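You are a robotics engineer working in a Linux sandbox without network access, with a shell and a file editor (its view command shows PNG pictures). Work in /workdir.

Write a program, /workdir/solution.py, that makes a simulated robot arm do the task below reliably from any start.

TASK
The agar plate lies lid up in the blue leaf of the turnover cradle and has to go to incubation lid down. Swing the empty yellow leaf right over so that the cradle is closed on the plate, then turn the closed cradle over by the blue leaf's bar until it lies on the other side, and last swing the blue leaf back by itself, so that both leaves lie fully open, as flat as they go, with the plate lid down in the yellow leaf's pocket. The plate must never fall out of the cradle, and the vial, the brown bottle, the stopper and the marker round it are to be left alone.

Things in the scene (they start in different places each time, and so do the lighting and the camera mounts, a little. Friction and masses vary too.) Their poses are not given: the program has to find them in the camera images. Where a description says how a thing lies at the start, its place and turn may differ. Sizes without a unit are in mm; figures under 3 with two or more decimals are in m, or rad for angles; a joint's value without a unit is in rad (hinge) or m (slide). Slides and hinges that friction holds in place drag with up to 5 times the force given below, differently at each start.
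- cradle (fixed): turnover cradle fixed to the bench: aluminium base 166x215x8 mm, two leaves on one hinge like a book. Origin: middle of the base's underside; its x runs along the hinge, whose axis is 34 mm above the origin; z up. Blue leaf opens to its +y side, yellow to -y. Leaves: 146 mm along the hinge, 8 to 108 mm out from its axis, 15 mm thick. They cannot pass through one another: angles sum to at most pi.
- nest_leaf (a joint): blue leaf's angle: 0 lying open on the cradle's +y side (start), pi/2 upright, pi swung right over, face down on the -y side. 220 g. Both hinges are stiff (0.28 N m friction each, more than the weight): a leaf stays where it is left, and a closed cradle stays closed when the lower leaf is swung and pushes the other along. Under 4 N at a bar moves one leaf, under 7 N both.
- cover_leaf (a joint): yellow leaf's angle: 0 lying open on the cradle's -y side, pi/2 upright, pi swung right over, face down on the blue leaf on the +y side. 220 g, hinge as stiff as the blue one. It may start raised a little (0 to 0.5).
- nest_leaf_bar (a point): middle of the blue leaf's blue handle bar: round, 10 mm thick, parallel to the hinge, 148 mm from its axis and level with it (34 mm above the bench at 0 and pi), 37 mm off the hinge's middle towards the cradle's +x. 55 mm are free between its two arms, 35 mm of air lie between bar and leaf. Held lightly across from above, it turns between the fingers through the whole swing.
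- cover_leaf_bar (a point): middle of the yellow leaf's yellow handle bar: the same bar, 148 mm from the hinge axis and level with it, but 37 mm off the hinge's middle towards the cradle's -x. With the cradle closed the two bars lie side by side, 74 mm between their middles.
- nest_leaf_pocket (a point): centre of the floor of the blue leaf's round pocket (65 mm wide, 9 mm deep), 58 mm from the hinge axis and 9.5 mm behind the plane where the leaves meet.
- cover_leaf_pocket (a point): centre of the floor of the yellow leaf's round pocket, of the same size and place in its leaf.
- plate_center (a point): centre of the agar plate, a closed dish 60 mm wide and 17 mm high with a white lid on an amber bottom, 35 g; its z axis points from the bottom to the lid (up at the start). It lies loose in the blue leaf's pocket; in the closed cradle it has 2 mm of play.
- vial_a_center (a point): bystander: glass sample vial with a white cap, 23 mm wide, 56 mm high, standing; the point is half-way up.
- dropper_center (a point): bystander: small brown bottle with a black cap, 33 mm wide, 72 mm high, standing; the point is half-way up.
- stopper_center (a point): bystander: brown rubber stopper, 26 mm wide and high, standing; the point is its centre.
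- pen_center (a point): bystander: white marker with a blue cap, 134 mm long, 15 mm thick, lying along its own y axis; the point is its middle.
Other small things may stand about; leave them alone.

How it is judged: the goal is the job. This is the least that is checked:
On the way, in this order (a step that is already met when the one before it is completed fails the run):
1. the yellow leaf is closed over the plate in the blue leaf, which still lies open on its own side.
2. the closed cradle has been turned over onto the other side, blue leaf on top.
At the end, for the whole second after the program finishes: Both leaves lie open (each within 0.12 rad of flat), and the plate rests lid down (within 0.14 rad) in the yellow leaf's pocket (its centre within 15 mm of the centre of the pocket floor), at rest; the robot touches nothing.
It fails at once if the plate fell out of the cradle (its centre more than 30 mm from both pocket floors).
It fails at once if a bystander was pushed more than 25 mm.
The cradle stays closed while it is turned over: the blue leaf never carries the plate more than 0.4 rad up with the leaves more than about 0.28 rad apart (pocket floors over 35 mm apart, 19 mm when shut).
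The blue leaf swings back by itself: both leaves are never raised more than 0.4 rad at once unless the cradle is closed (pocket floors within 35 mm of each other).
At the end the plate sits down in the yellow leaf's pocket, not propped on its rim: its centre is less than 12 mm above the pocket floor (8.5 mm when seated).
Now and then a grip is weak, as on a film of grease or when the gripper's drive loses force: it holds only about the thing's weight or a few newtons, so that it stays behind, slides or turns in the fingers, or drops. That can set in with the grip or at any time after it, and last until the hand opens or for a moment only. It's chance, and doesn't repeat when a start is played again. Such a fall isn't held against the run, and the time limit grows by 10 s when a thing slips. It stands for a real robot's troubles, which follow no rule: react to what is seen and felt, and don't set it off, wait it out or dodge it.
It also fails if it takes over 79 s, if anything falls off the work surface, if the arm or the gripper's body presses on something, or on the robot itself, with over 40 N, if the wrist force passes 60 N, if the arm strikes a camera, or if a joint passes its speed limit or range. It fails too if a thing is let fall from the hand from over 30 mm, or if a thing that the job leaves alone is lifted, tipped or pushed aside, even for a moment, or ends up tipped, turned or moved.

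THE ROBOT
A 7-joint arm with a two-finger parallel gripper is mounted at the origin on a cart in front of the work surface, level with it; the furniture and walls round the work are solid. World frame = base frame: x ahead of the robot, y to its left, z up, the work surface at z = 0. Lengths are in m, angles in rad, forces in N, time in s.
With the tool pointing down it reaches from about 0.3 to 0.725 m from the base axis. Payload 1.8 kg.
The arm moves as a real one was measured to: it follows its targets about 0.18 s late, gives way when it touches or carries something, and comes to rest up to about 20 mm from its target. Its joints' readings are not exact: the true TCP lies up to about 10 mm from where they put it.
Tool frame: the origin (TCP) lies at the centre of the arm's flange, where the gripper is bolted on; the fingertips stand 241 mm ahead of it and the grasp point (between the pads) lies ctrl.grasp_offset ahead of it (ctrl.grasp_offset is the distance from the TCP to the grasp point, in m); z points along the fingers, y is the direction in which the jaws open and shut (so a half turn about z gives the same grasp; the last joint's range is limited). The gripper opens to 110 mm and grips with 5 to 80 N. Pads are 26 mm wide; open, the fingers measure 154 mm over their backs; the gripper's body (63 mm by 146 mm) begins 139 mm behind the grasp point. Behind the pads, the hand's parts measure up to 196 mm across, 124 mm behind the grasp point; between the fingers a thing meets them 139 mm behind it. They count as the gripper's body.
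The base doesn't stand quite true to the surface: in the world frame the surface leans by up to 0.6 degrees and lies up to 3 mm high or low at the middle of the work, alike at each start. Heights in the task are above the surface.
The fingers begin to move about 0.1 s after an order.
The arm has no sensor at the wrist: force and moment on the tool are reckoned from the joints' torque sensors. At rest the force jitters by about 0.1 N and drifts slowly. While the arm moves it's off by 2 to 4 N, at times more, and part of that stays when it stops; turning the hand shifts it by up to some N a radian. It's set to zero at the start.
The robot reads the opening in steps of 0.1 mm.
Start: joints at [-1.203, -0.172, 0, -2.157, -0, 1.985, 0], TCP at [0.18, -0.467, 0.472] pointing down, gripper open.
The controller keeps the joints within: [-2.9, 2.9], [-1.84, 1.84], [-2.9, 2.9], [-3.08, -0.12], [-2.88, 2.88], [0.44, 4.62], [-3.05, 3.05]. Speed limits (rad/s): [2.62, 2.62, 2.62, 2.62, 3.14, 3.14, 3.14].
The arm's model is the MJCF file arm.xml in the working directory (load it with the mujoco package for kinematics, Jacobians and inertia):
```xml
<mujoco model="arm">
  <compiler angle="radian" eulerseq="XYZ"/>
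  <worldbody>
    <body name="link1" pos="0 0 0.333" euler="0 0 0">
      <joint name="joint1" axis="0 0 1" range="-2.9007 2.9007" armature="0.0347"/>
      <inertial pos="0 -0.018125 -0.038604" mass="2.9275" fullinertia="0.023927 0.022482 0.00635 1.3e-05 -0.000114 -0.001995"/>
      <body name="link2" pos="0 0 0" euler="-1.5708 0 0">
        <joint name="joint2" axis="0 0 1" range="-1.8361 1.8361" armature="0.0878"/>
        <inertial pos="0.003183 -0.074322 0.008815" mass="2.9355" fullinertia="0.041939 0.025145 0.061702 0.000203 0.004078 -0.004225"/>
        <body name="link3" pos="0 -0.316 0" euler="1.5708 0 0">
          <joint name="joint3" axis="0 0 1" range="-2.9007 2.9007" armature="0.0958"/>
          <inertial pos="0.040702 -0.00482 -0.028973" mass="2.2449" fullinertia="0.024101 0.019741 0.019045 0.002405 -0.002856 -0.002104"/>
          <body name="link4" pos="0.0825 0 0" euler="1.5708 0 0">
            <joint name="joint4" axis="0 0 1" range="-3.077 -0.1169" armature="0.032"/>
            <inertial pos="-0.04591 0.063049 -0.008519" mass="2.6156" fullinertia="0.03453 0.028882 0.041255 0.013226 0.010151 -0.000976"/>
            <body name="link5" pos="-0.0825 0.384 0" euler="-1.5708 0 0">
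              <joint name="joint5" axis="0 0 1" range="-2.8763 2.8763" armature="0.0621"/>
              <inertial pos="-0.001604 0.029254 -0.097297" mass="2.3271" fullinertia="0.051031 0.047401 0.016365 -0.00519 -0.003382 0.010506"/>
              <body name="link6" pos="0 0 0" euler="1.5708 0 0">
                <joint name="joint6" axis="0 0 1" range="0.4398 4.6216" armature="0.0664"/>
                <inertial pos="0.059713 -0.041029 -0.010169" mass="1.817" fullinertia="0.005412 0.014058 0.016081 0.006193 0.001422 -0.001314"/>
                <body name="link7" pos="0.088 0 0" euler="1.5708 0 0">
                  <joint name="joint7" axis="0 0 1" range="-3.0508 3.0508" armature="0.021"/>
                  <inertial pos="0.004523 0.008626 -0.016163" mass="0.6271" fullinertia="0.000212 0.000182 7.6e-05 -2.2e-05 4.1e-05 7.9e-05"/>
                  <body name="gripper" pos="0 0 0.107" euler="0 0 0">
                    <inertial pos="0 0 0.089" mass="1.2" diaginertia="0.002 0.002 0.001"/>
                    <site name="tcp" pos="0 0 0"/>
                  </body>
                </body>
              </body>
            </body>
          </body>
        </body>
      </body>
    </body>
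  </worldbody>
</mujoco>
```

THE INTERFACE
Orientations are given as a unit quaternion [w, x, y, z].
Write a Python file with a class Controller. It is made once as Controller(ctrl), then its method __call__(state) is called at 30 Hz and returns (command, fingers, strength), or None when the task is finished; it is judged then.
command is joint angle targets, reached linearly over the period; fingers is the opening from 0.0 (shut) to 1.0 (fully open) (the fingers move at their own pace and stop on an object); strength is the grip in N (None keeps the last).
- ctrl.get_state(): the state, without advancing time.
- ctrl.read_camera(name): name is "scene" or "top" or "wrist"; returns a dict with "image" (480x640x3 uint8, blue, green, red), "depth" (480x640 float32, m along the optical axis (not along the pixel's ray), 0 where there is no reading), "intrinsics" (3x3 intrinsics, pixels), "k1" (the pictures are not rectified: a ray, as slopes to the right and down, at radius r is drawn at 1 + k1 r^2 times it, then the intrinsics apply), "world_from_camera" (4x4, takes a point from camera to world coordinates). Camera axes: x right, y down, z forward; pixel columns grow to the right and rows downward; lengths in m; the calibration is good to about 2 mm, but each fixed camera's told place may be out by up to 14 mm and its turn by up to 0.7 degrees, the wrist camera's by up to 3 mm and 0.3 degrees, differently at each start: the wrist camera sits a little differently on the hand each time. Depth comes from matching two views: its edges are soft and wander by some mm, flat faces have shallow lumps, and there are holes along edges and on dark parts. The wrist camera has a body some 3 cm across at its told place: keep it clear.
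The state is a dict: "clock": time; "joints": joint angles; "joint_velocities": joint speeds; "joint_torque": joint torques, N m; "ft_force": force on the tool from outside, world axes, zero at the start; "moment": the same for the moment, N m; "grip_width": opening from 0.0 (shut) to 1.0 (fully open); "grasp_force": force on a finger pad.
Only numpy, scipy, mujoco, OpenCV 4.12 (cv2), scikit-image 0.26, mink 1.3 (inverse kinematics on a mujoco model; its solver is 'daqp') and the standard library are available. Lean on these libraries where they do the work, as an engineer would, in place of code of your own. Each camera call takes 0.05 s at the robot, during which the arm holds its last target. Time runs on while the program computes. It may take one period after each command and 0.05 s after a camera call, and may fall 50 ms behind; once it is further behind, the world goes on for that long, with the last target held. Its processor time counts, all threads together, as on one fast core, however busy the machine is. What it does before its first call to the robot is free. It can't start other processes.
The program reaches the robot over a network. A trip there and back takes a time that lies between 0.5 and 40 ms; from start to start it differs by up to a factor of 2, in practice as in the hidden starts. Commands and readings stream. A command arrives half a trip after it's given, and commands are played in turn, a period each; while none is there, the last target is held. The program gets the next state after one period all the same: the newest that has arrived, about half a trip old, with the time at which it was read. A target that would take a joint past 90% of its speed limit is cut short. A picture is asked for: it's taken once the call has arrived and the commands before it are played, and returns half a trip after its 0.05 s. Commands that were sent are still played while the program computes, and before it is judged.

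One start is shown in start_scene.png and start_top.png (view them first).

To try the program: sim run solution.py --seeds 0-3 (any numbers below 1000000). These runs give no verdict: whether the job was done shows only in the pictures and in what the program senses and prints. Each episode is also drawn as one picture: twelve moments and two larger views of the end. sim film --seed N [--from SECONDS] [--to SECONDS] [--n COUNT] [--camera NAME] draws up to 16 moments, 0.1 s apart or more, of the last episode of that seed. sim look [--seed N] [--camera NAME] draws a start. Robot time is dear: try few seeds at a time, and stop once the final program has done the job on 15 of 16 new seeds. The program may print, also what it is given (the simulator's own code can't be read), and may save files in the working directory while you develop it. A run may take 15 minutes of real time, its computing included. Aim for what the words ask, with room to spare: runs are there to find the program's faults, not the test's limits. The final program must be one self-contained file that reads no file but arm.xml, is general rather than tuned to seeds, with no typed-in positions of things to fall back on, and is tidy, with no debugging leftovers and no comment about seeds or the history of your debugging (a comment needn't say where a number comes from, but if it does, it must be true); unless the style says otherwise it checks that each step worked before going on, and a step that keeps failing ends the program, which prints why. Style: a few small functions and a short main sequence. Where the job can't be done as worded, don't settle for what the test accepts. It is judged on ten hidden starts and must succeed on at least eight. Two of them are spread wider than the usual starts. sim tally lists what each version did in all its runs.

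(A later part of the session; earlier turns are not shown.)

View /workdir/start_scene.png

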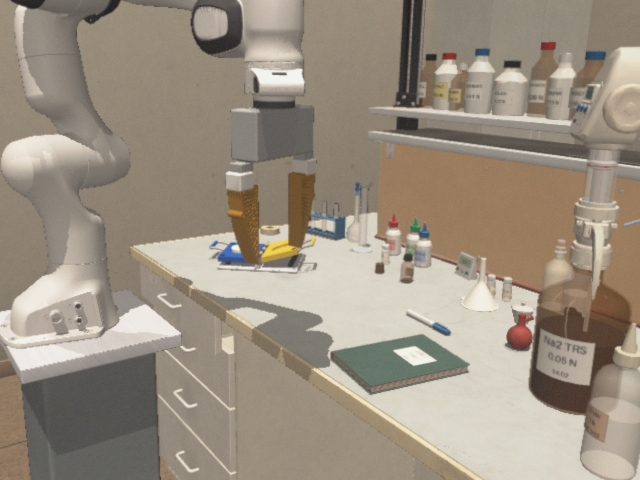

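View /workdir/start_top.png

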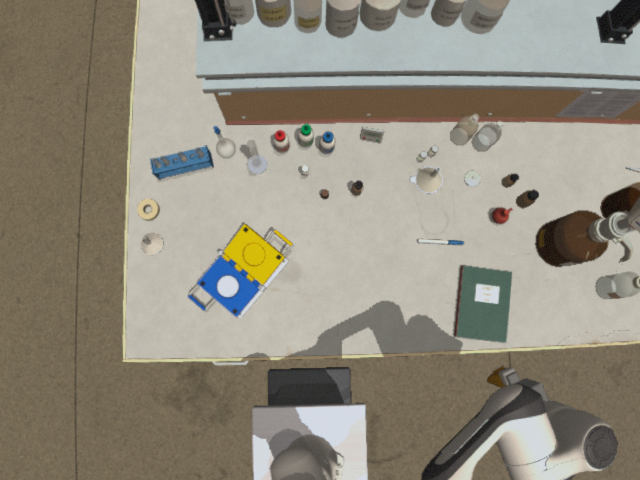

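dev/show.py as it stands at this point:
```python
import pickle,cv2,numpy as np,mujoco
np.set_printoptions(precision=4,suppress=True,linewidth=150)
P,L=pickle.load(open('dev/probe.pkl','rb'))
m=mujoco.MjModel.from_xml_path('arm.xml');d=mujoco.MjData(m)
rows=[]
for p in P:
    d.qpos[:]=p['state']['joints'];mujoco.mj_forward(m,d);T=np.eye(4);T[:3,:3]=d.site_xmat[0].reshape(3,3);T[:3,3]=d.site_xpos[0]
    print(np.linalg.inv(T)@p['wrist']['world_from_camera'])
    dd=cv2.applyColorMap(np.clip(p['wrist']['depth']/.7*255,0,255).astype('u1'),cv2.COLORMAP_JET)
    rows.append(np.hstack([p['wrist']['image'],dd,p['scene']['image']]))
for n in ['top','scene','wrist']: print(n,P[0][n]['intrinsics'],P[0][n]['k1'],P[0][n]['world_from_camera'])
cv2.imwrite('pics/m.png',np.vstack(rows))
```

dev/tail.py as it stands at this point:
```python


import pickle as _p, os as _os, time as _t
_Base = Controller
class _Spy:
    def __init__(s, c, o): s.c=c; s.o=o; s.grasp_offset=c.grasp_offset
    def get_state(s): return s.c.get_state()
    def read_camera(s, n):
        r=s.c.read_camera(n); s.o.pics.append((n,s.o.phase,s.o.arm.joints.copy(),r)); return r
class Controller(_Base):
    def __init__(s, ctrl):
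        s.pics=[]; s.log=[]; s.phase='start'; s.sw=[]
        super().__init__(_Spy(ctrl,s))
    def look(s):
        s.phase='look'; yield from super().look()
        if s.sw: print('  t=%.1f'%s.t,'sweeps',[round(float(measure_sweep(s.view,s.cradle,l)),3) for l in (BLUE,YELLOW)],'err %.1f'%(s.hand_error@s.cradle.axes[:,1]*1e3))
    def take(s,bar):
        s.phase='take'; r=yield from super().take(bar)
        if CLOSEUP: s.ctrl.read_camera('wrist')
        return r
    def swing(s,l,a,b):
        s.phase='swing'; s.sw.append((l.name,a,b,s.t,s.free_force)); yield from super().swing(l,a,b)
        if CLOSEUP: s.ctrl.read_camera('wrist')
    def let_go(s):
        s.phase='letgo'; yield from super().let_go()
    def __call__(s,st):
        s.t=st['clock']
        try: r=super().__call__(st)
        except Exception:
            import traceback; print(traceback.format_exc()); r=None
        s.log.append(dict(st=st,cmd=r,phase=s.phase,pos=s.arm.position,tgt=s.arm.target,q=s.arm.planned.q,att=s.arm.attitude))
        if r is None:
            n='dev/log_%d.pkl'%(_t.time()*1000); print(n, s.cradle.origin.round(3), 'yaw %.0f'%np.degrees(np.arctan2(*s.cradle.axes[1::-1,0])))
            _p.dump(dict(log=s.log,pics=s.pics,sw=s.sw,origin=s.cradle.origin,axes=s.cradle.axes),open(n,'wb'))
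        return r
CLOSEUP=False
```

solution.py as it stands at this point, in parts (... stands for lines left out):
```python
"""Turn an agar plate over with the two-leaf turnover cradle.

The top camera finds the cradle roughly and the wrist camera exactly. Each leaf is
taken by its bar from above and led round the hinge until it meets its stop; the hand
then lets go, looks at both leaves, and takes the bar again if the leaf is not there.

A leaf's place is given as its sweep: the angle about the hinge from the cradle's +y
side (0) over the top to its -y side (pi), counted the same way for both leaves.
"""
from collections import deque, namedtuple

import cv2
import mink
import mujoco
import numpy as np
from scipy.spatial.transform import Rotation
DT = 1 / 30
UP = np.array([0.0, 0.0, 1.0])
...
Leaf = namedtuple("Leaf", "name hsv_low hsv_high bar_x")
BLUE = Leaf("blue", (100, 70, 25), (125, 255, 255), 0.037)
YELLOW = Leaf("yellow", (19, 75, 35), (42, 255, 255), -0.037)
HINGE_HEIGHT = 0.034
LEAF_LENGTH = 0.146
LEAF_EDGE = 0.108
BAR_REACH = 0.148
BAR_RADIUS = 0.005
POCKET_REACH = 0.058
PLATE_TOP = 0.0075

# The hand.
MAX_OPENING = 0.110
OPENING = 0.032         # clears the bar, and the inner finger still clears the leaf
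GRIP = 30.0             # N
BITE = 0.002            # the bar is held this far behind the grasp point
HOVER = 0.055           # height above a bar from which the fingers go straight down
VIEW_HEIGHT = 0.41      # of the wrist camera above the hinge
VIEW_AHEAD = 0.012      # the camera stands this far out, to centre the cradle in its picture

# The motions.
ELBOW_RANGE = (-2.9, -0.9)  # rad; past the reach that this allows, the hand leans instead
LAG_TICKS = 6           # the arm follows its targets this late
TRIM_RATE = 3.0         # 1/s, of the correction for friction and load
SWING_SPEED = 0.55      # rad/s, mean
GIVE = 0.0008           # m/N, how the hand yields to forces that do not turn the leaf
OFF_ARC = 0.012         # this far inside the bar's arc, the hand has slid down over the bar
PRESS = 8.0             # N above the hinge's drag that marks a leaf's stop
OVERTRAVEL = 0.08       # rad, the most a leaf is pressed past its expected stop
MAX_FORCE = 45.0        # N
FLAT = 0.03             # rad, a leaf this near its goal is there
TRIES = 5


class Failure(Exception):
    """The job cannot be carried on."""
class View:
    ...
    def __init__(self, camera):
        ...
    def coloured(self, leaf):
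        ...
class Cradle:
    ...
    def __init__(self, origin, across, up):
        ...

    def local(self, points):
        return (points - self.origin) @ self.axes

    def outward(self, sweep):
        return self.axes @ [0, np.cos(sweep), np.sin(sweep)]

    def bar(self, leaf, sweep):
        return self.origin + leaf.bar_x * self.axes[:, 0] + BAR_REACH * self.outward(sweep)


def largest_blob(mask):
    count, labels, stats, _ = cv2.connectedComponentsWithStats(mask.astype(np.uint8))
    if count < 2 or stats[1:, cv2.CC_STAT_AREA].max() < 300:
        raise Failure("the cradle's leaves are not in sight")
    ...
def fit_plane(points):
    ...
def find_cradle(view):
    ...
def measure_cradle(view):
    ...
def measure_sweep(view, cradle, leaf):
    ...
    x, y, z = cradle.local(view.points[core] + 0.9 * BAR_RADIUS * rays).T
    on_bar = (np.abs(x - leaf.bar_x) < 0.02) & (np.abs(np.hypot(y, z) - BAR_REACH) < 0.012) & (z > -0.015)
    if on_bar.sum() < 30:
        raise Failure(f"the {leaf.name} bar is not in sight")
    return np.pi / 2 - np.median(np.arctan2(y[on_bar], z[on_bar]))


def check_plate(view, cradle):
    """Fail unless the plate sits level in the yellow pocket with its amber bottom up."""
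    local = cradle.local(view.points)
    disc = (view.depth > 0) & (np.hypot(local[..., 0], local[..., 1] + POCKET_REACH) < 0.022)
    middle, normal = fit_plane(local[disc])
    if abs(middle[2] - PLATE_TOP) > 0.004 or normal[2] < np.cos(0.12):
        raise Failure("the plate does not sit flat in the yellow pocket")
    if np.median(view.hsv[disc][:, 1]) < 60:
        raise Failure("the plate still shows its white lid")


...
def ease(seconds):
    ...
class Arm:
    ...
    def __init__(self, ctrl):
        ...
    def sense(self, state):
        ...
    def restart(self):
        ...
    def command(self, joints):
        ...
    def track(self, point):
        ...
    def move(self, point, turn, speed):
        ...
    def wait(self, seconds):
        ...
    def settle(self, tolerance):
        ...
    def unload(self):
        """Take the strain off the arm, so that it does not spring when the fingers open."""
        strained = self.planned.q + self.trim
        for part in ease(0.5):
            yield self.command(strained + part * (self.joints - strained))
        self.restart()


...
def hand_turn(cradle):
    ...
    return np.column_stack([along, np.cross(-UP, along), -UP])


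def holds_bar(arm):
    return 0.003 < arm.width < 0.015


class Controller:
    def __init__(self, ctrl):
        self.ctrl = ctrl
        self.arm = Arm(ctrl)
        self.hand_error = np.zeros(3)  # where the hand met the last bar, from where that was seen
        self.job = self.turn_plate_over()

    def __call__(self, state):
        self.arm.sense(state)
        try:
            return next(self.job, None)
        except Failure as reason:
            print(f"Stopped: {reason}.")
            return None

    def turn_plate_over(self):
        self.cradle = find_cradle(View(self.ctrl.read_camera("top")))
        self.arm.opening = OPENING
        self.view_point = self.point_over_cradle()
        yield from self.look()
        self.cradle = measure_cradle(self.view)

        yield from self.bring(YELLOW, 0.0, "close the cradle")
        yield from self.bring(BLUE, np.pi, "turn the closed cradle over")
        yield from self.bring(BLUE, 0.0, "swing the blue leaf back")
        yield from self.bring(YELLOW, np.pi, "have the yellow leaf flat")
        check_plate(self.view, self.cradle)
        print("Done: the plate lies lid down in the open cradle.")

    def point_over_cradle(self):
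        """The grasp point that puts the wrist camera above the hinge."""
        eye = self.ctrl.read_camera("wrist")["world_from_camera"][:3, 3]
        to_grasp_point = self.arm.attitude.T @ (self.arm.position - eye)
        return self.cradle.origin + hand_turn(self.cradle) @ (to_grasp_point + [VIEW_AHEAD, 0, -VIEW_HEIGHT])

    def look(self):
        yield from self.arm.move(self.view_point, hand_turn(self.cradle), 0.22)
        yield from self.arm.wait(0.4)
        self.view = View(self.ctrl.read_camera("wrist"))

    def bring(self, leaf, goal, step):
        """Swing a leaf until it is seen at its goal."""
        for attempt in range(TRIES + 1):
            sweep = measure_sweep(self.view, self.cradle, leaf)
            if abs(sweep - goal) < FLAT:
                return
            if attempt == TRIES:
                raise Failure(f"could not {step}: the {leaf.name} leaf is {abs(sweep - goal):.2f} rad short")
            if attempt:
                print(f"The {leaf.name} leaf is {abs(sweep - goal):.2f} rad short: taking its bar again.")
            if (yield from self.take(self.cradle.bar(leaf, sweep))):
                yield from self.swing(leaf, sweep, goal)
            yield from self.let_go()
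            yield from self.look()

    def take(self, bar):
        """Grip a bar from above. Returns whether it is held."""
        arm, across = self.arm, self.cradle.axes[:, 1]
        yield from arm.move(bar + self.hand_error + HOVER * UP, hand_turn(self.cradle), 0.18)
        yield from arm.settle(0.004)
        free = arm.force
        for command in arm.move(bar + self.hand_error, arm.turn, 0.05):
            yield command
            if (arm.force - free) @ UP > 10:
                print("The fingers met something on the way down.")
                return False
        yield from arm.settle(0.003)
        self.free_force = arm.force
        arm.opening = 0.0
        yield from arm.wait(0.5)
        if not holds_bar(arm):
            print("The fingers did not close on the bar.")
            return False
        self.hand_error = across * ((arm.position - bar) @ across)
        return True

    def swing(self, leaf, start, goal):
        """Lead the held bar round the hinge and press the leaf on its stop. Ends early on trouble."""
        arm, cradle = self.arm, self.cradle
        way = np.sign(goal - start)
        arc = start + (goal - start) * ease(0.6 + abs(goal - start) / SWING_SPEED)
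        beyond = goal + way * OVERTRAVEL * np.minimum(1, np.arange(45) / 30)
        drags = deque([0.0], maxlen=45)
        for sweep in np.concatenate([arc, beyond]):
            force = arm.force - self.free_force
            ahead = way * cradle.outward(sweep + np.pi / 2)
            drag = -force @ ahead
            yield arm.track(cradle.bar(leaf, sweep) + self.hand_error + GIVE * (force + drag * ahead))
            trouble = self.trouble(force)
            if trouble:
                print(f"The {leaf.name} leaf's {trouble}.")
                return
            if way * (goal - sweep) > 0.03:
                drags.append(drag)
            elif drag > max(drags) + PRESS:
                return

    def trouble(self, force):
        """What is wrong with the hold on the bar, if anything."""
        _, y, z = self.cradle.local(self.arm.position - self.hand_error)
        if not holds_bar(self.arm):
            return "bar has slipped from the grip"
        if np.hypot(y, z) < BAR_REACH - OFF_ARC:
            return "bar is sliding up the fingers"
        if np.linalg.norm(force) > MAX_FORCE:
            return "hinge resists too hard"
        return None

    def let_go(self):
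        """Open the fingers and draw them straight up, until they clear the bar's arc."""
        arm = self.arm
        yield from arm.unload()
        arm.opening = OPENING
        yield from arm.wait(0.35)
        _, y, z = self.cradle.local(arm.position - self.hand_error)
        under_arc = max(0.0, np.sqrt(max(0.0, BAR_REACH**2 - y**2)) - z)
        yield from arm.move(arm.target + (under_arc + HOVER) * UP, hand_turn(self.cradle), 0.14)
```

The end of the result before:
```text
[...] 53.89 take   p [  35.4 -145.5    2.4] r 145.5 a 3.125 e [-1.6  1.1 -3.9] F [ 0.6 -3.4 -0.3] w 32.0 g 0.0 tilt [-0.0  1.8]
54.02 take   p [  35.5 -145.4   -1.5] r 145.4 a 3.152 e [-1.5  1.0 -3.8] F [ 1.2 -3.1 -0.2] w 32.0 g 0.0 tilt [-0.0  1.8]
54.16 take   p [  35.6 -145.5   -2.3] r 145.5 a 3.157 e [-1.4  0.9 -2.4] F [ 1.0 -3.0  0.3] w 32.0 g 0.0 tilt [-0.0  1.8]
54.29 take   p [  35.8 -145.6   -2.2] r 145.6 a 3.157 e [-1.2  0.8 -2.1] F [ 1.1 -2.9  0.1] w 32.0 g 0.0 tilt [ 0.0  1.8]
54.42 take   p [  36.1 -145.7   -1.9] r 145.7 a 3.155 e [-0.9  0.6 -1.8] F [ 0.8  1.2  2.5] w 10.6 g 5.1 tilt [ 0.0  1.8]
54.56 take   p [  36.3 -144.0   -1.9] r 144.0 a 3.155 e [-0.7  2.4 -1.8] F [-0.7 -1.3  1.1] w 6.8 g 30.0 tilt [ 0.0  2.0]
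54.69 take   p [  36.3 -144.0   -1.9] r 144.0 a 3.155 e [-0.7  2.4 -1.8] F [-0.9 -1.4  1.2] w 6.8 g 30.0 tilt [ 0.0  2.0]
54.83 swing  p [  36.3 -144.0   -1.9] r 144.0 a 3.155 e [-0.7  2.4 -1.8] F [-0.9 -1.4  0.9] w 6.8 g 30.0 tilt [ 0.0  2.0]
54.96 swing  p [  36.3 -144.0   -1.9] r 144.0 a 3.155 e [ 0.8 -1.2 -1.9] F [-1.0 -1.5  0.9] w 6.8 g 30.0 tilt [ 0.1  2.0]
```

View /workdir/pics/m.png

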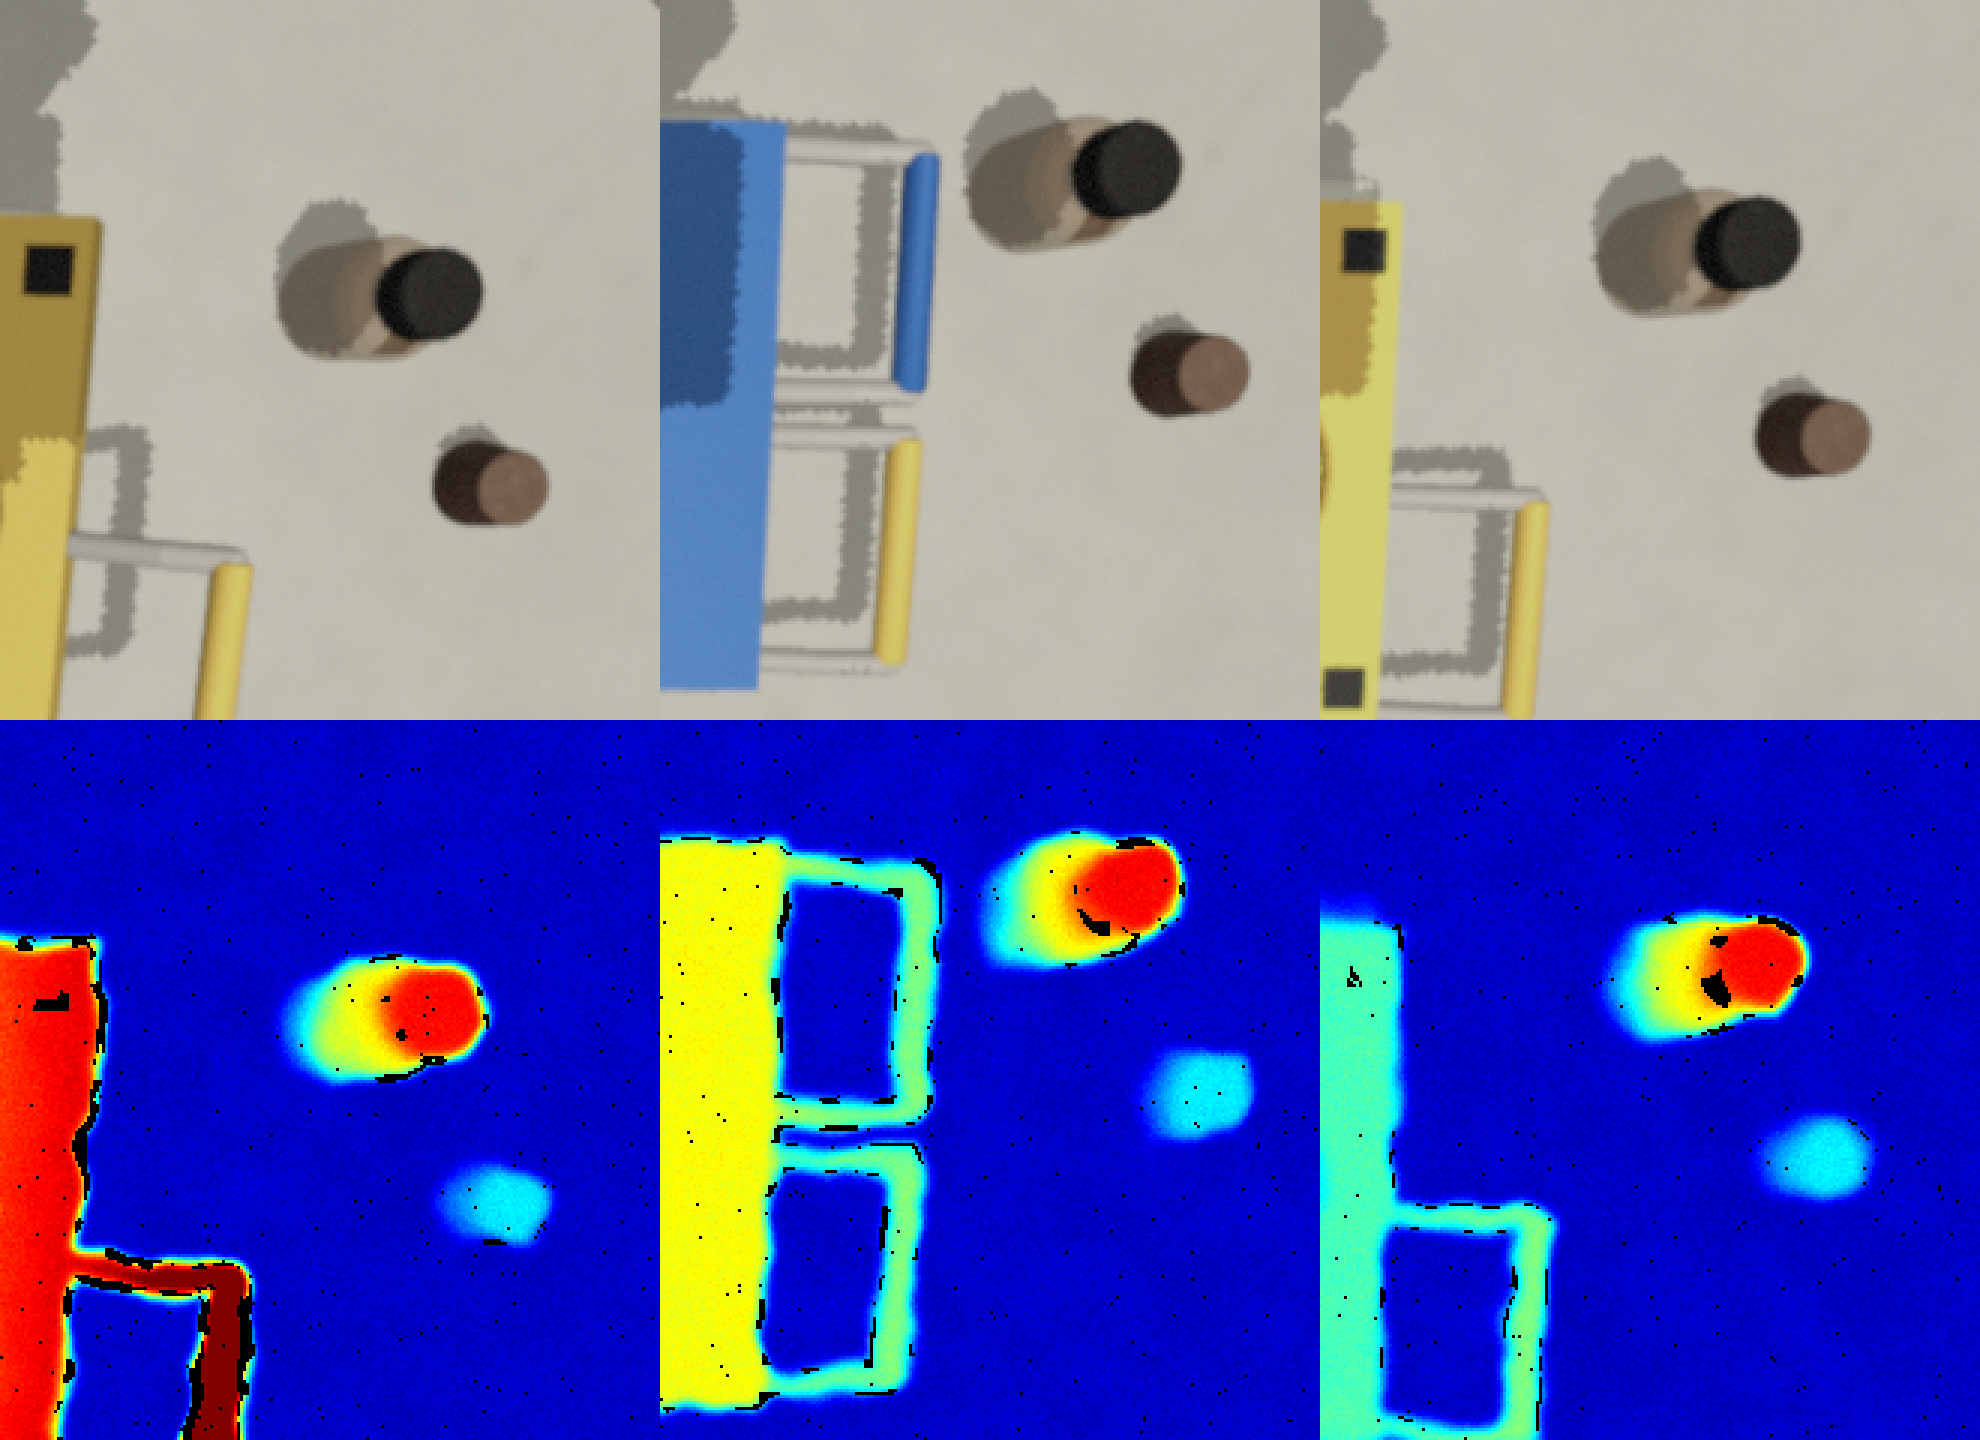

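```bash
cd /workdir; sim film --seed 217 --from 29 --to 40 --n 12 --camera wrist; cat > dev/t3.py <<'E'
import sys;sys.path.insert(0,'.')
from solution import *
import pickle,glob
np.set_printoptions(precision=1,suppress=True,linewidth=170)
m=mujoco.MjModel.from_xml_path('arm.xml');d=mujoco.MjData(m)
P,L=pickle.load(open('dev/probe.pkl','rb'));p=P[2];v=View(p['wrist'])
d.qpos[:]=p['state']['joints'];mujoco.mj_forward(m,d);R=d.site_xmat[0].reshape(3,3)
k=cv2.inRange(v.hsv,(14,120,20),(24,255,255))>0;k[:255]=0;k[:,490:]&=(np.arange(480)>310)[:,None]
e=(v.eye-d.site_xpos[0])@R;r=v.rays[k]@R;W=e+r*((.0125-e[0])/r[:,0])[:,None]
for z in np.arange(.24,.14,-.005):
    w=W[(abs(W[:,2]-z)<.001)&(W[:,1]<0)]
    if len(w): print('from tip %.0f'%(241-z*1e3),'thick %.1f'%(-w[:,1].min()*1e3-16.5))
cam=P[0]['top'];T=cam['world_from_camera']
def world(px,z=.036):
    s=cv2.undistortPoints(np.float32([[px]]),cam['intrinsics'],np.array([cam['k1'],0,0,0]))[0,0];r=T[:3,:3]@[*s,1];return (T[:3,3]+r*(z-T[2,3])/r[2])[:2]
out=[]
for f in sorted(glob.glob('dev/top_*')):
    im=cv2.imread(f);h=cv2.cvtColor(im,cv2.COLOR_BGR2HSV);g=h.copy();h[:170]=0;h[345:]=0;h[:,:180]=0;h[:,450:]=0;o=[]
    for lo,hi in [((100,70,20),(125,255,255)),((19,100,20),(50,255,255))]:
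        n,l,st,ce=cv2.connectedComponentsWithStats(cv2.inRange(h,lo,hi));o.append(world(ce[1+st[1:,4].argmax()]))
    y=o[0]-o[1];y/=np.linalg.norm(y);x=np.array([y[1],-y[0]]);c=o[0]-.056*y
    k=((g[...,2]<85)|((g[...,0]<16)&(g[...,1]>70)&(g[...,2]<150))).astype('u1');k[:155]=0;k[230:]=0;k[:,240:410]*=1;k[:,:240]=0;k[:,410:]=0
    n,l,st,ce=cv2.connectedComponentsWithStats(k)
    for i in range(1,n):
        if 40<st[i,4]<260:
            q=world(ce[i])-c;q=np.array([q@x,q@y])*1e3
            if abs(q[1])>120 or abs(q[0])>85: out.append((np.hypot(max(0,abs(abs(q[0])-37)-13),abs(q[1])-148),int(f[-7:-4]),st[i,4],*q))
out.sort();print(len(out));print(np.array(out[:22]))
E
python dev/t3.py; ls -t pics | head -1
```

```text
picture: /workdir/pics/part_0_217.png
from tip 11 thick 4.5
from tip 16 thick 7.2
from tip 21 thick 10.1
from tip 26 thick 12.9
from tip 31 thick 14.8
from tip 36 thick 17.3
from tip 41 thick 19.3
from tip 46 thick 21.9
from tip 51 thick 23.7
from tip 56 thick 25.6
from tip 61 thick 27.1
from tip 66 thick 28.9
from tip 71 thick 30.4
from tip 76 thick 31.4
from tip 81 thick 33.2
from tip 86 thick 38.4
from tip 91 thick 37.8
from tip 96 thick 36.7
203
[[  20.   278.    48.    49.3  168. ]
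 [  22.9  263.    51.    66.1 -164.3]
 [  23.6  268.    44.    71.3 -158.1]
 [  29.4  218.    50.    40.1 -177.4]
 [  39.2  226.    54.    52.9 -187.1]
 [  39.7  211.    55.    58.5 -186.8]
 [  39.9  217.    89.    11.5 -185.9]
 [  42.9  294.    53.    92.8  145.8]
 [  46.5  265.    64.    65.3 -191.9]
 [  53.2  203.    90.   102.2 -158.5]
 [  55.6  317.    53.   105.  -155.9]
 [  60.3  208.    64.   100.2 -181.4]
 [  62.3  219.    44.     8.1 -208.2]
 [  65.3  263.    99.   -28.  -213.3]
 [  67.8  269.    52.   106.7 -185.1]
 [  75.7  259.   109.   125.2  139.2]
 [  76.5  302.    76.    87.6 -214.6]
 [  77.4  242.    47.   123.6 -171.8]
 [  78.1  298.    48.   126.3 -131.8]
 [  78.2  302.    50.    24.3 -226.2]
 [  83.2  226.    43.    -4.5 -228.8]
 [  85.7  256.    48.   132.3  172.1]]
part_0_217.png
```

View /workdir/pics/part_0_217.png

```bash
cd /workdir; python -c "
import cv2,numpy as np
I=[]
for s in (278,263,268,218,211,294,265,217):
    i=cv2.resize(cv2.imread(f'dev/top_{s}.png')[140:290,240:440],None,fx=2.4,fy=2.4,interpolation=cv2.INTER_CUBIC);cv2.putText(i,str(s),(5,350),0,1,(0,0,255),2);I.append(i)
cv2.imwrite('pics/m.png',np.vstack([np.hstack(I[:4]),np.hstack(I[4:])]))"
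```

View /workdir/pics/m.png

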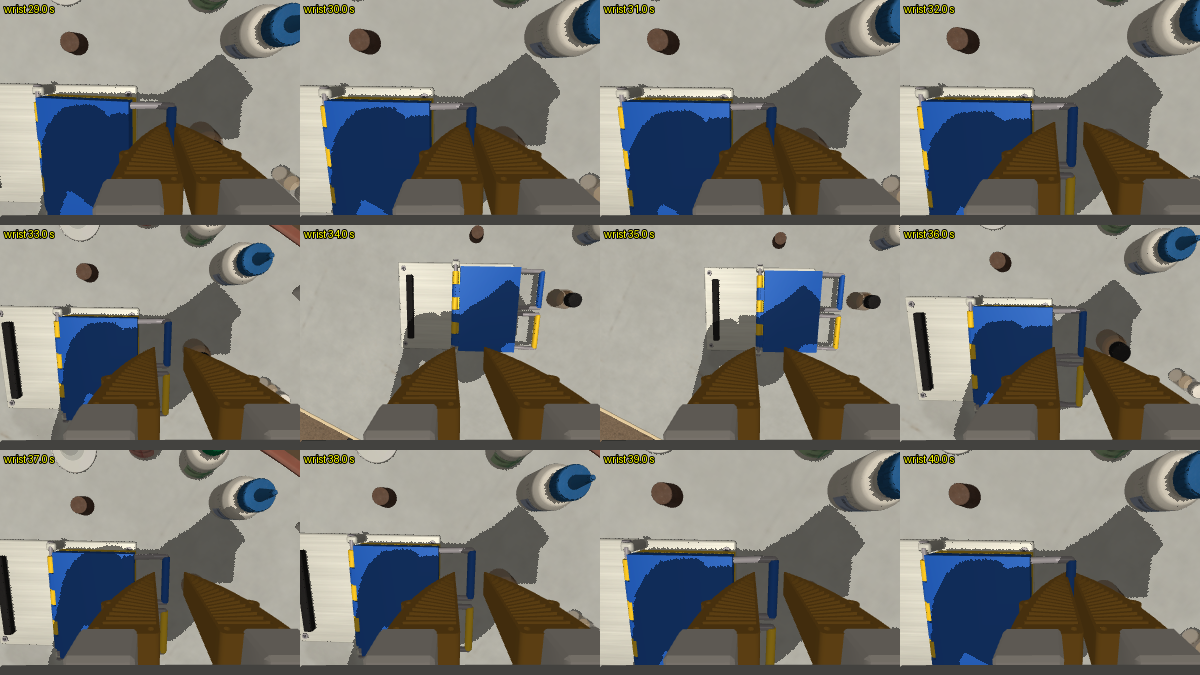

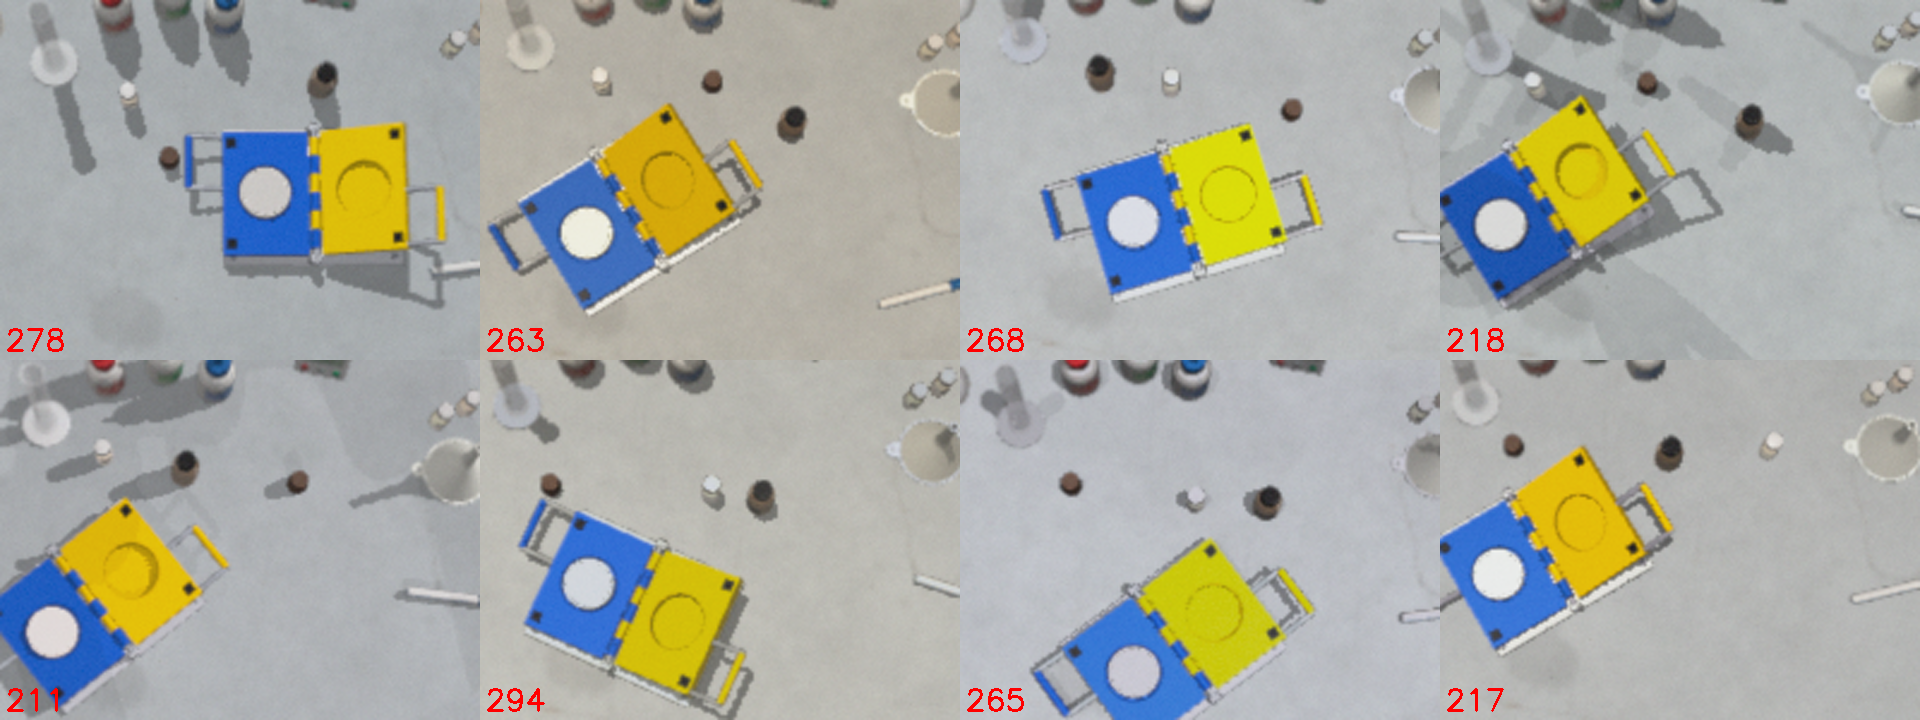

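```bash
cd /workdir; python - <<'E'
s=open('solution.py').read()
def rep(a,b):
    global s
    assert s.count(a)==1,a
    s=s.replace(a,b)
rep('''taken by its bar from above and led round the hinge until it meets its stop; the hand
then lets go, looks at both leaves, and takes the bar again if the leaf is not there.
''','''taken by its bar from above, clear of whatever stands near, and led round the hinge
until it meets its stop. If the bar slips or the leaf is not seen to have arrived, the
hand looks where the leaf is and takes the bar again.
''')
rep('''OPENING = 0.032         # clears the bar, and the inner finger still clears the leaf
''','''WIDE = 0.032            # opening that clears the bar while the inner finger clears the leaf
NARROW = 0.022          # opening for letting go, and for taking a bar in a tight place
PAD_WIDTH = 0.026
TIP_DEPTH = 0.021       # of the fingertips below a held bar
TIP_THICKNESS = 0.004
TAPER = 0.43            # a finger thickens by this much per length from its tip
MAX_SHIFT = 0.009       # of the grip along the bar, from its middle
MARGIN = 0.004          # kept between a finger and a bystander
''')
rep("HOVER = 0.055 ","HOVER = 0.070 ")
rep('''    def bar(self, leaf, sweep):
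        return self.origin + leaf.bar_x * self.axes[:, 0] + BAR_REACH * self.outward(sweep)
''','''    def bar(self, x, sweep):
        return self.origin + x * self.axes[:, 0] + BAR_REACH * self.outward(sweep)
''')
rep('''def check_plate(''','''def find_bystanders(view, cradle):
    """Points, in the cradle's frame, on things that stand just outside the bars' arcs."""
    relief = cv2.morphologyEx(view.depth, cv2.MORPH_GRADIENT, np.ones((3, 3), np.uint8))
    local = cradle.local(view.points[(view.depth > 0) & (relief < 0.008)])
    reach = np.hypot(local[:, 1], local[:, 2])
    return local[(reach > BAR_REACH + 0.010) & (reach < 0.25) & (np.abs(local[:, 2] - 0.035) < 0.06)]


def finger_room(bystanders, x, sweep):
    """How far from the bar the outer finger may stand, with the bar held at x and at this sweep."""
    out = np.sign(np.cos(sweep)) * bystanders[:, 1] - BAR_REACH * abs(np.cos(sweep))
    above_tip = bystanders[:, 2] - BAR_REACH * np.sin(sweep) + TIP_DEPTH
    beside = (np.abs(bystanders[:, 0] - x) < PAD_WIDTH / 2 + MARGIN) & (out > 0) & (above_tip > -MARGIN)
    room = np.sort((out - TIP_THICKNESS - TAPER * above_tip)[beside])
    strays = 15
    return room[strays] if len(room) > strays else np.inf


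def choose_grip(bystanders, leaf):
    """The x nearest the bar's middle that leaves the fingers room at both ends of the swing."""
    def room(x):
        return min(finger_room(bystanders, x, 0.0), finger_room(bystanders, x, np.pi), WIDE / 2 + 2 * MARGIN)
    return max((leaf.bar_x + shift for shift in sorted(np.linspace(-MAX_SHIFT, MAX_SHIFT, 7), key=abs)), key=room)


def check_plate(''')
rep('''        strained = self.planned.q + self.trim
        for part in ease(0.5):
            yield self.command(strained + part * (self.joints - strained))
''','''        joints = self.planned.q + self.trim
        for _ in ease(0.45):
            joints = joints + 0.3 * (self.joints - joints)
            yield self.command(joints)
''')
a=s.index("class Controller:")
s=s[:a]+'''class Controller:
    def __init__(self, ctrl):
        self.ctrl = ctrl
        self.arm = Arm(ctrl)
        self.hand_error = np.zeros(3)  # where the hand met the last bar, from where that was seen
        self.held_at = None            # sweep of the bar in the hand, if there is one
        self.job = self.turn_plate_over()

    def __call__(self, state):
        self.arm.sense(state)
        try:
            return next(self.job, None)
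        except Failure as reason:
            print(f"Stopped: {reason}.")
            return None

    def turn_plate_over(self):
        yield from self.survey()
        yield from self.bring(YELLOW, 0.0, "close the cradle")
        yield from self.bring(BLUE, np.pi, "turn the closed cradle over", keep_hold=True)
        yield from self.bring(BLUE, 0.0, "swing the blue leaf back")
        yield from self.bring(YELLOW, np.pi, "leave the yellow leaf flat")
        check_plate(self.view, self.cradle)
        print("Done: the plate lies lid down in the open cradle.")

    def survey(self):
        """Find the cradle, the things round it, and where to grip each bar."""
        self.cradle = find_cradle(View(self.ctrl.read_camera("top")))
        eye = self.ctrl.read_camera("wrist")["world_from_camera"][:3, 3]
        eye_to_grasp = self.arm.attitude.T @ (self.arm.position - eye)
        self.view_point = self.cradle.origin + hand_turn(self.cradle) @ (eye_to_grasp + [VIEW_AHEAD, 0, -VIEW_HEIGHT])
        self.arm.opening = WIDE
        yield from self.look()
        self.cradle = measure_cradle(self.view)
        self.bystanders = find_bystanders(self.view, self.cradle)
        self.grip_x = {leaf: choose_grip(self.bystanders, leaf) for leaf in (BLUE, YELLOW)}

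    def look(self):
        yield from self.arm.move(self.view_point, hand_turn(self.cradle), 0.22)
        yield from self.arm.wait(0.4)
        self.view = View(self.ctrl.read_camera("wrist"))

    def bring(self, leaf, goal, step, keep_hold=False):
        """Swing a leaf until it is seen at its goal or, if the hold is to be kept, felt to be there."""
        for attempt in range(TRIES + 1):
            if self.held_at is None:
                sweep = measure_sweep(self.view, self.cradle, leaf)
                if abs(sweep - goal) < FLAT:
                    return
                if attempt == TRIES:
                    raise Failure(f"could not {step} in {TRIES} tries")
                if attempt:
                    print(f"The {leaf.name} leaf is {abs(sweep - goal):.2f} rad short: taking its bar again.")
                yield from self.take(leaf, sweep)
            if self.held_at is not None:
                arrived = yield from self.swing(leaf, goal)
                if arrived and keep_hold:
                    return
            yield from self.let_go()
            yield from self.look()

    def take(self, leaf, sweep):
        """Grip a bar from above."""
        arm, across = self.arm, self.cradle.axes[:, 1]
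        bar = self.cradle.bar(self.grip_x[leaf], sweep)
        room = finger_room(self.bystanders, self.grip_x[leaf], sweep)
        if room < BAR_RADIUS:
            raise Failure(f"something stands too near the {leaf.name} bar for a finger to pass")
        arm.opening = np.clip(2 * (room - 2 * MARGIN), NARROW, WIDE)
        yield from arm.move(bar + self.hand_error + HOVER * UP, hand_turn(self.cradle), 0.18)
        yield from arm.settle(0.004)
        free = arm.force
        for command in arm.move(bar + self.hand_error, arm.turn, 0.05):
            yield command
            if (arm.force - free) @ UP > 10:
                print("The fingers met something on the way down.")
                return
        yield from arm.settle(0.003)
        self.free_force = arm.force
        arm.opening = 0.0
        yield from arm.wait(0.5)
        if not holds_bar(arm):
            print("The fingers did not close on the bar.")
            return
        self.hand_error = across * ((arm.position - bar) @ across)
        self.held_at = sweep

    def swing(self, leaf, goal):
        """Lead the held bar round the hinge. Returns whether the leaf was felt to meet its stop."""
        arm, cradle, start = self.arm, self.cradle, self.held_at
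        way = np.sign(goal - start)
        arc = start + (goal - start) * ease(0.6 + abs(goal - start) / SWING_SPEED)
        beyond = goal + way * OVERTRAVEL * np.minimum(1, np.arange(45) / 30)
        drags = deque([0.0], maxlen=45)
        arrived = False
        for sweep in np.concatenate([arc, beyond]):
            force = arm.force - self.free_force
            ahead = way * cradle.outward(sweep + np.pi / 2)
            drag = -force @ ahead
            yield arm.track(cradle.bar(self.grip_x[leaf], sweep) + self.hand_error + GIVE * (force + drag * ahead))
            trouble = self.trouble(force)
            if trouble:
                print(f"The {leaf.name} leaf's {trouble}.")
                break
            if way * (goal - sweep) > 0.03:
                drags.append(drag)
            elif drag > max(drags) + PRESS:
                arrived = abs(cradle.local(arm.position)[2]) < STOP_PLAY
                break
        yield from arm.unload()
        self.held_at = goal if arrived else None
        return arrived

    def trouble(self, force):
        """What is wrong with the hold on the bar, if anything."""
        _, y, z = self.cradle.local(self.arm.position - self.hand_error)
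        if not holds_bar(self.arm):
            return "bar has slipped from the grip"
        if np.hypot(y, z) < BAR_REACH - OFF_ARC:
            return "bar is sliding up the fingers"
        if np.linalg.norm(force) > MAX_FORCE:
            return "hinge resists too hard"
        return None

    def let_go(self):
        """Open the fingers and draw them straight up, until they clear the bar's arc."""
        arm = self.arm
        self.held_at = None
        arm.restart()
        arm.opening = NARROW
        yield from arm.wait(0.3)
        _, y, z = self.cradle.local(arm.position - self.hand_error)
        under_arc = max(0.0, np.sqrt(max(0.0, BAR_REACH**2 - y**2)) - z)
        yield from arm.move(arm.target + (under_arc + HOVER) * UP, hand_turn(self.cradle), 0.14)
'''
rep("MAX_FORCE = 45.0","STOP_PLAY = 0.008       # a stop felt this near the hinge's level is the leaf's own\nMAX_FORCE = 45.0")
open('solution.py','w').write(s)
t=open('dev/tail.py').read()
a=t.index("    def take(");b=t.index("    def let_go")
t=t[:a]+'''    def survey(s):
        yield from super().survey()
        print('  shift/room+/room-',[(l.name,round((s.grip_x[l]-l.bar_x)*1e3),*[round(float(min(99,finger_room(s.bystanders,s.grip_x[l],a)*1e3))) for a in (0,np.pi)]) for l in (BLUE,YELLOW)])
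    def take(s,*a):
        s.phase='take'; yield from super().take(*a)
    def swing(s,l,b):
        s.phase='swing'; s.sw.append((l.name,s.held_at,b,s.t,s.free_force)); r=yield from super().swing(l,b)
        print('  swing',l.name,r,'z %.1f'%(s.cradle.local(s.arm.position)[2]*1e3))
        return r
'''+t[b:]
open('dev/tail.py','w').write(t)
E
cat > dev/t4.py <<'E'
import sys;sys.path.insert(0,'.')
from solution import *
import pickle,glob,time
np.set_printoptions(precision=1,suppress=True,linewidth=170)
for f in sorted(glob.glob('dev/log_*')):
    D=pickle.load(open(f,'rb'));v=View(D['pics'][2][3]);c=measure_cradle(v);t=time.time();B=find_bystanders(v,c)
    print(f,len(B),[round((choose_grip(B,l)-l.bar_x)*1e3) for l in (BLUE,YELLOW)],'%.3f'%(time.time()-t))
    for l in (BLUE,YELLOW): print('   ',*[np.array([finger_room(B,l.bar_x+d,a)*1e3 for d in (-.009,0,.009)]) for a in (0,np.pi)])
E
python dev/t4.py
```

```text
dev/log_1799217692292.pkl 0 [0, 0] 0.036
    [inf inf inf] [inf inf inf]
    [inf inf inf] [inf inf inf]
dev/log_1799218046626.pkl 1568 [0, 0] 0.017
    [inf inf inf] [inf inf inf]
    [inf inf inf] [inf inf inf]
dev/log_1799218046839.pkl 0 [0, 0] 0.016
    [inf inf inf] [inf inf inf]
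    [inf inf inf] [inf inf inf]
dev/log_1799218047257.pkl 1560 [0, 0] 0.018
    [inf inf inf] [inf inf inf]
    [inf inf inf] [inf inf inf]
dev/log_1799218049476.pkl 0 [0, 0] 0.016
    [inf inf inf] [inf inf inf]
    [inf inf inf] [inf inf inf]
dev/log_1799218549865.pkl 0 [0, 0] 0.020
    [inf inf inf] [inf inf inf]
    [inf inf inf] [inf inf inf]
dev/log_1799218551867.pkl 3525 [9, 0] 0.019
    [inf inf inf] [-0.2  0.5 12.3]
    [inf inf inf] [inf inf inf]
dev/log_1799218602425.pkl 84 [0, 0] 0.017
    [inf inf inf] [inf inf inf]
    [inf inf inf] [inf inf inf]
dev/log_1799218609661.pkl 2059 [-6, 0] 0.018
    [inf inf inf] [73.1  8.3  2.7]
    [inf inf inf] [inf inf inf]
```

```bash
cd /workdir; python - <<'E'
s=open('solution.py').read()
def rep(a,b):
    global s
    assert s.count(a)==1,a
    s=s.replace(a,b)
a=s.index("def finger_room");b=s.index("def check_plate")
s=s[:a]+'''def finger_room(bystanders, x, sweep):
    """How far from the bar's axis the outer finger's pad may stand, at x along it and at this sweep."""
    along, across, height = bystanders.T
    out = np.sign(np.cos(sweep)) * across - BAR_REACH * abs(np.cos(sweep))
    above_tip = height - BAR_REACH * np.sin(sweep) + TIP_DEPTH
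    aside = np.maximum(0, np.abs(along - x) - PAD_WIDTH / 2 - MARGIN)  # the further aside, the less it counts
    room = out - (TIP_THICKNESS + TAPER * above_tip) + 4 * aside
    room = np.sort(room[(out > 0) & (above_tip > -MARGIN)])
    strays = 15
    return room[strays] if len(room) > strays else np.inf


def choose_grip(bystanders, leaf):
    """The x nearest the bar's middle that leaves the fingers room at both ends of the swing."""
    def room(x):
        return min(finger_room(bystanders, x, 0.0), finger_room(bystanders, x, np.pi), WIDE / 2 + 2 * MARGIN)

    shifts = sorted(np.linspace(-MAX_SHIFT, MAX_SHIFT, 7), key=abs)
    best = max((leaf.bar_x + shift for shift in shifts), key=room)
    if room(best) < SHUT / 2:
        raise Failure(f"something stands too near the {leaf.name} bar's path for a finger to pass")
    return best


'''+s[b:]
rep('''        if room < BAR_RADIUS:
            raise Failure(f"something stands too near the {leaf.name} bar for a finger to pass")
''','')
rep('''NARROW = 0.022          # opening for letting go, and for taking a bar in a tight place
''','''NARROW = 0.020          # opening for letting go, and for taking a bar in a tight place
SHUT = 0.007            # opening with the soft pads pressed on the bar
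''')
rep("0.003 < arm.width < 0.015","SHUT / 2 < arm.width < 3 * BAR_RADIUS")
rep('''            if self.held_at is not None:
                arrived = yield from self.swing(leaf, goal)
                if arrived and keep_hold:
                    return
''','''            arrived = self.held_at is not None and (yield from self.swing(leaf, goal))
            yield from self.arm.unload()
            if arrived and keep_hold:
                self.held_at = goal
                return
''')
rep("        arrived = False\n","")
rep('''{trouble}.")
                break''','''{trouble}.")
                return False''')
rep('''                arrived = abs(cradle.local(arm.position)[2]) < STOP_PLAY
                break
        yield from arm.unload()
        self.held_at = goal if arrived else None
        return arrived
''','''                return abs(cradle.local(arm.position)[2]) < STOP_PLAY
        return False
''')
rep("        arm.restart()\n        arm.opening = NARROW","        arm.opening = NARROW")
open('solution.py','w').write(s)
t=open('dev/tail.py').read()
t=t.replace("        if r is None:\n","""        if r is None:
            T=[(round(l['st']['clock'],1),l['phase'],round(l['st']['grasp_force'],2)) for l in s.log if l['st']['grasp_force']>0 and l['st']['grip_width']>.172 and l['cmd'] and l['cmd'][1]>0]
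            print('  touches',len(T),T[::4][:8])
            from scipy.spatial import cKDTree as K
            B=find_bystanders(s.view,s.cradle);A=s.bystanders
            print('  near things: n',len(A),len(B), np.percentile(K(A).query(B)[0],[50,90]).round(4) if min(len(A),len(B))>200 else '')
""")
open('dev/tail.py','w').write(t)
E
python dev/t4.py | tail -9; cat solution.py dev/tail.py > dev/run.py; sim run dev/run.py --seeds 217,226,218,263
```

```text
dev/log_1799218551867.pkl 3525 [9, 0] 0.013
    [inf inf inf] [-0.2  0.4 12.1]
    [inf inf inf] [152.6 116.6  80.6]
dev/log_1799218602425.pkl 84 [0, 0] 0.013
    [1461.8 1497.8 1533.8] [inf inf inf]
    [1165.8 1201.8 1237.8] [inf inf inf]
dev/log_1799218609661.pkl 2059 [-9, 0] 0.013
    [inf inf inf] [30.5  7.9  2.7]
    [inf inf inf] [219.8 183.8 147.8]
seed 217: ran (42.83 s, 0.23 s of it while the program computed)
  peaks (forces smoothed over 0.04 s; joint_speed as a share of its limit): {'wrist_N': 22.11, 'joint_speed': 0.26}
  printed:
      shift/room+/room- [('blue', 9, 99, 13), ('yellow', 0, 99, 99)]
      swing yellow True z 2.1
      t=18.3 sweeps [-0.001, -0.001] err 3.5
      swing blue True z -4.0
      swing blue True z 1.1
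      t=41.4 sweeps [-0.001, 3.143] err 5.8
    Done: the plate lies lid down in the open cradle.
      touches 0 []
      near things: n 3463 2953 [0.001 0.002]
    dev/log_1799219021910.pkl [0.667 0.039 0.036] yaw 31
seed 226: ran (43.09 s, 0.16 s of it while the program computed)
  peaks (forces smoothed over 0.04 s; joint_speed as a share of its limit): {'wrist_N': 22.84, 'joint_speed': 0.28}
  printed:
      shift/room+/room- [('blue', -9, 99, 30), ('yellow', 0, 99, 99)]
      swing yellow True z 3.2
      t=18.5 sweeps [0.001, -0.004] err 2.0
      swing blue True z -4.0
      swing blue True z 2.3
      t=41.6 sweeps [-0.0, 3.143] err 5.5
    Done: the plate lies lid down in the open cradle.
      touches 7 [(22.3, 'take', 0.07), (22.5, 'take', 0.1)]
      near things: n 2059 2139 [0.001  0.0028]
    dev/log_1799219017601.pkl [0.625 0.134 0.031] yaw 31
seed 218: ran (43.14 s, 0.21 s of it while the program computed)
  peaks (forces smoothed over 0.04 s; joint_speed as a share of its limit): {'wrist_N': 15.65, 'joint_speed': 0.26}
  printed:
      shift/room+/room- [('blue', -9, 99, 34), ('yellow', 0, 99, 71)]
      swing yellow True z 2.3
      t=18.5 sweeps [-0.001, 0.001] err 4.3
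      swing blue True z -4.6
      swing blue True z 3.5
      t=41.7 sweeps [-0.003, 3.145] err 7.7
    Done: the plate lies lid down in the open cradle.
      touches 0 []
      near things: n 2800 2329 [0.0009 0.0019]
    dev/log_1799219023483.pkl [0.667 0.053 0.036] yaw 31
seed 263: ran (42.53 s, 0.11 s of it while the program computed)
  peaks (forces smoothed over 0.04 s; joint_speed as a share of its limit): {'wrist_N': 18.04, 'joint_speed': 0.25}
  printed:
      shift/room+/room- [('blue', 0, 99, 71), ('yellow', 0, 99, 33)]
      swing yellow True z 2.9
      t=17.9 sweeps [-0.001, -0.006] err 3.1
      swing blue True z -5.1
      swing blue True z 1.7
      t=41.1 sweeps [-0.001, 3.142] err 6.7
    Done: the plate lies lid down in the open cradle.
      touches 5 [(21.8, 'take', 0.0), (21.9, 'take', 0.12)]
      near things: n 2728 2057 [0.0009 0.0017]
    dev/log_1799219019780.pkl [ 0.654 -0.004  0.034] yaw 33
seed 217 drawn, picture: /workdir/pics/film_14_217.png
seed 218 drawn, picture: /workdir/pics/film_14_218.png
seed 226 drawn, picture: /workdir/pics/film_14_226.png
seed 263 drawn, picture: /workdir/pics/film_14_263.png
4 run
```

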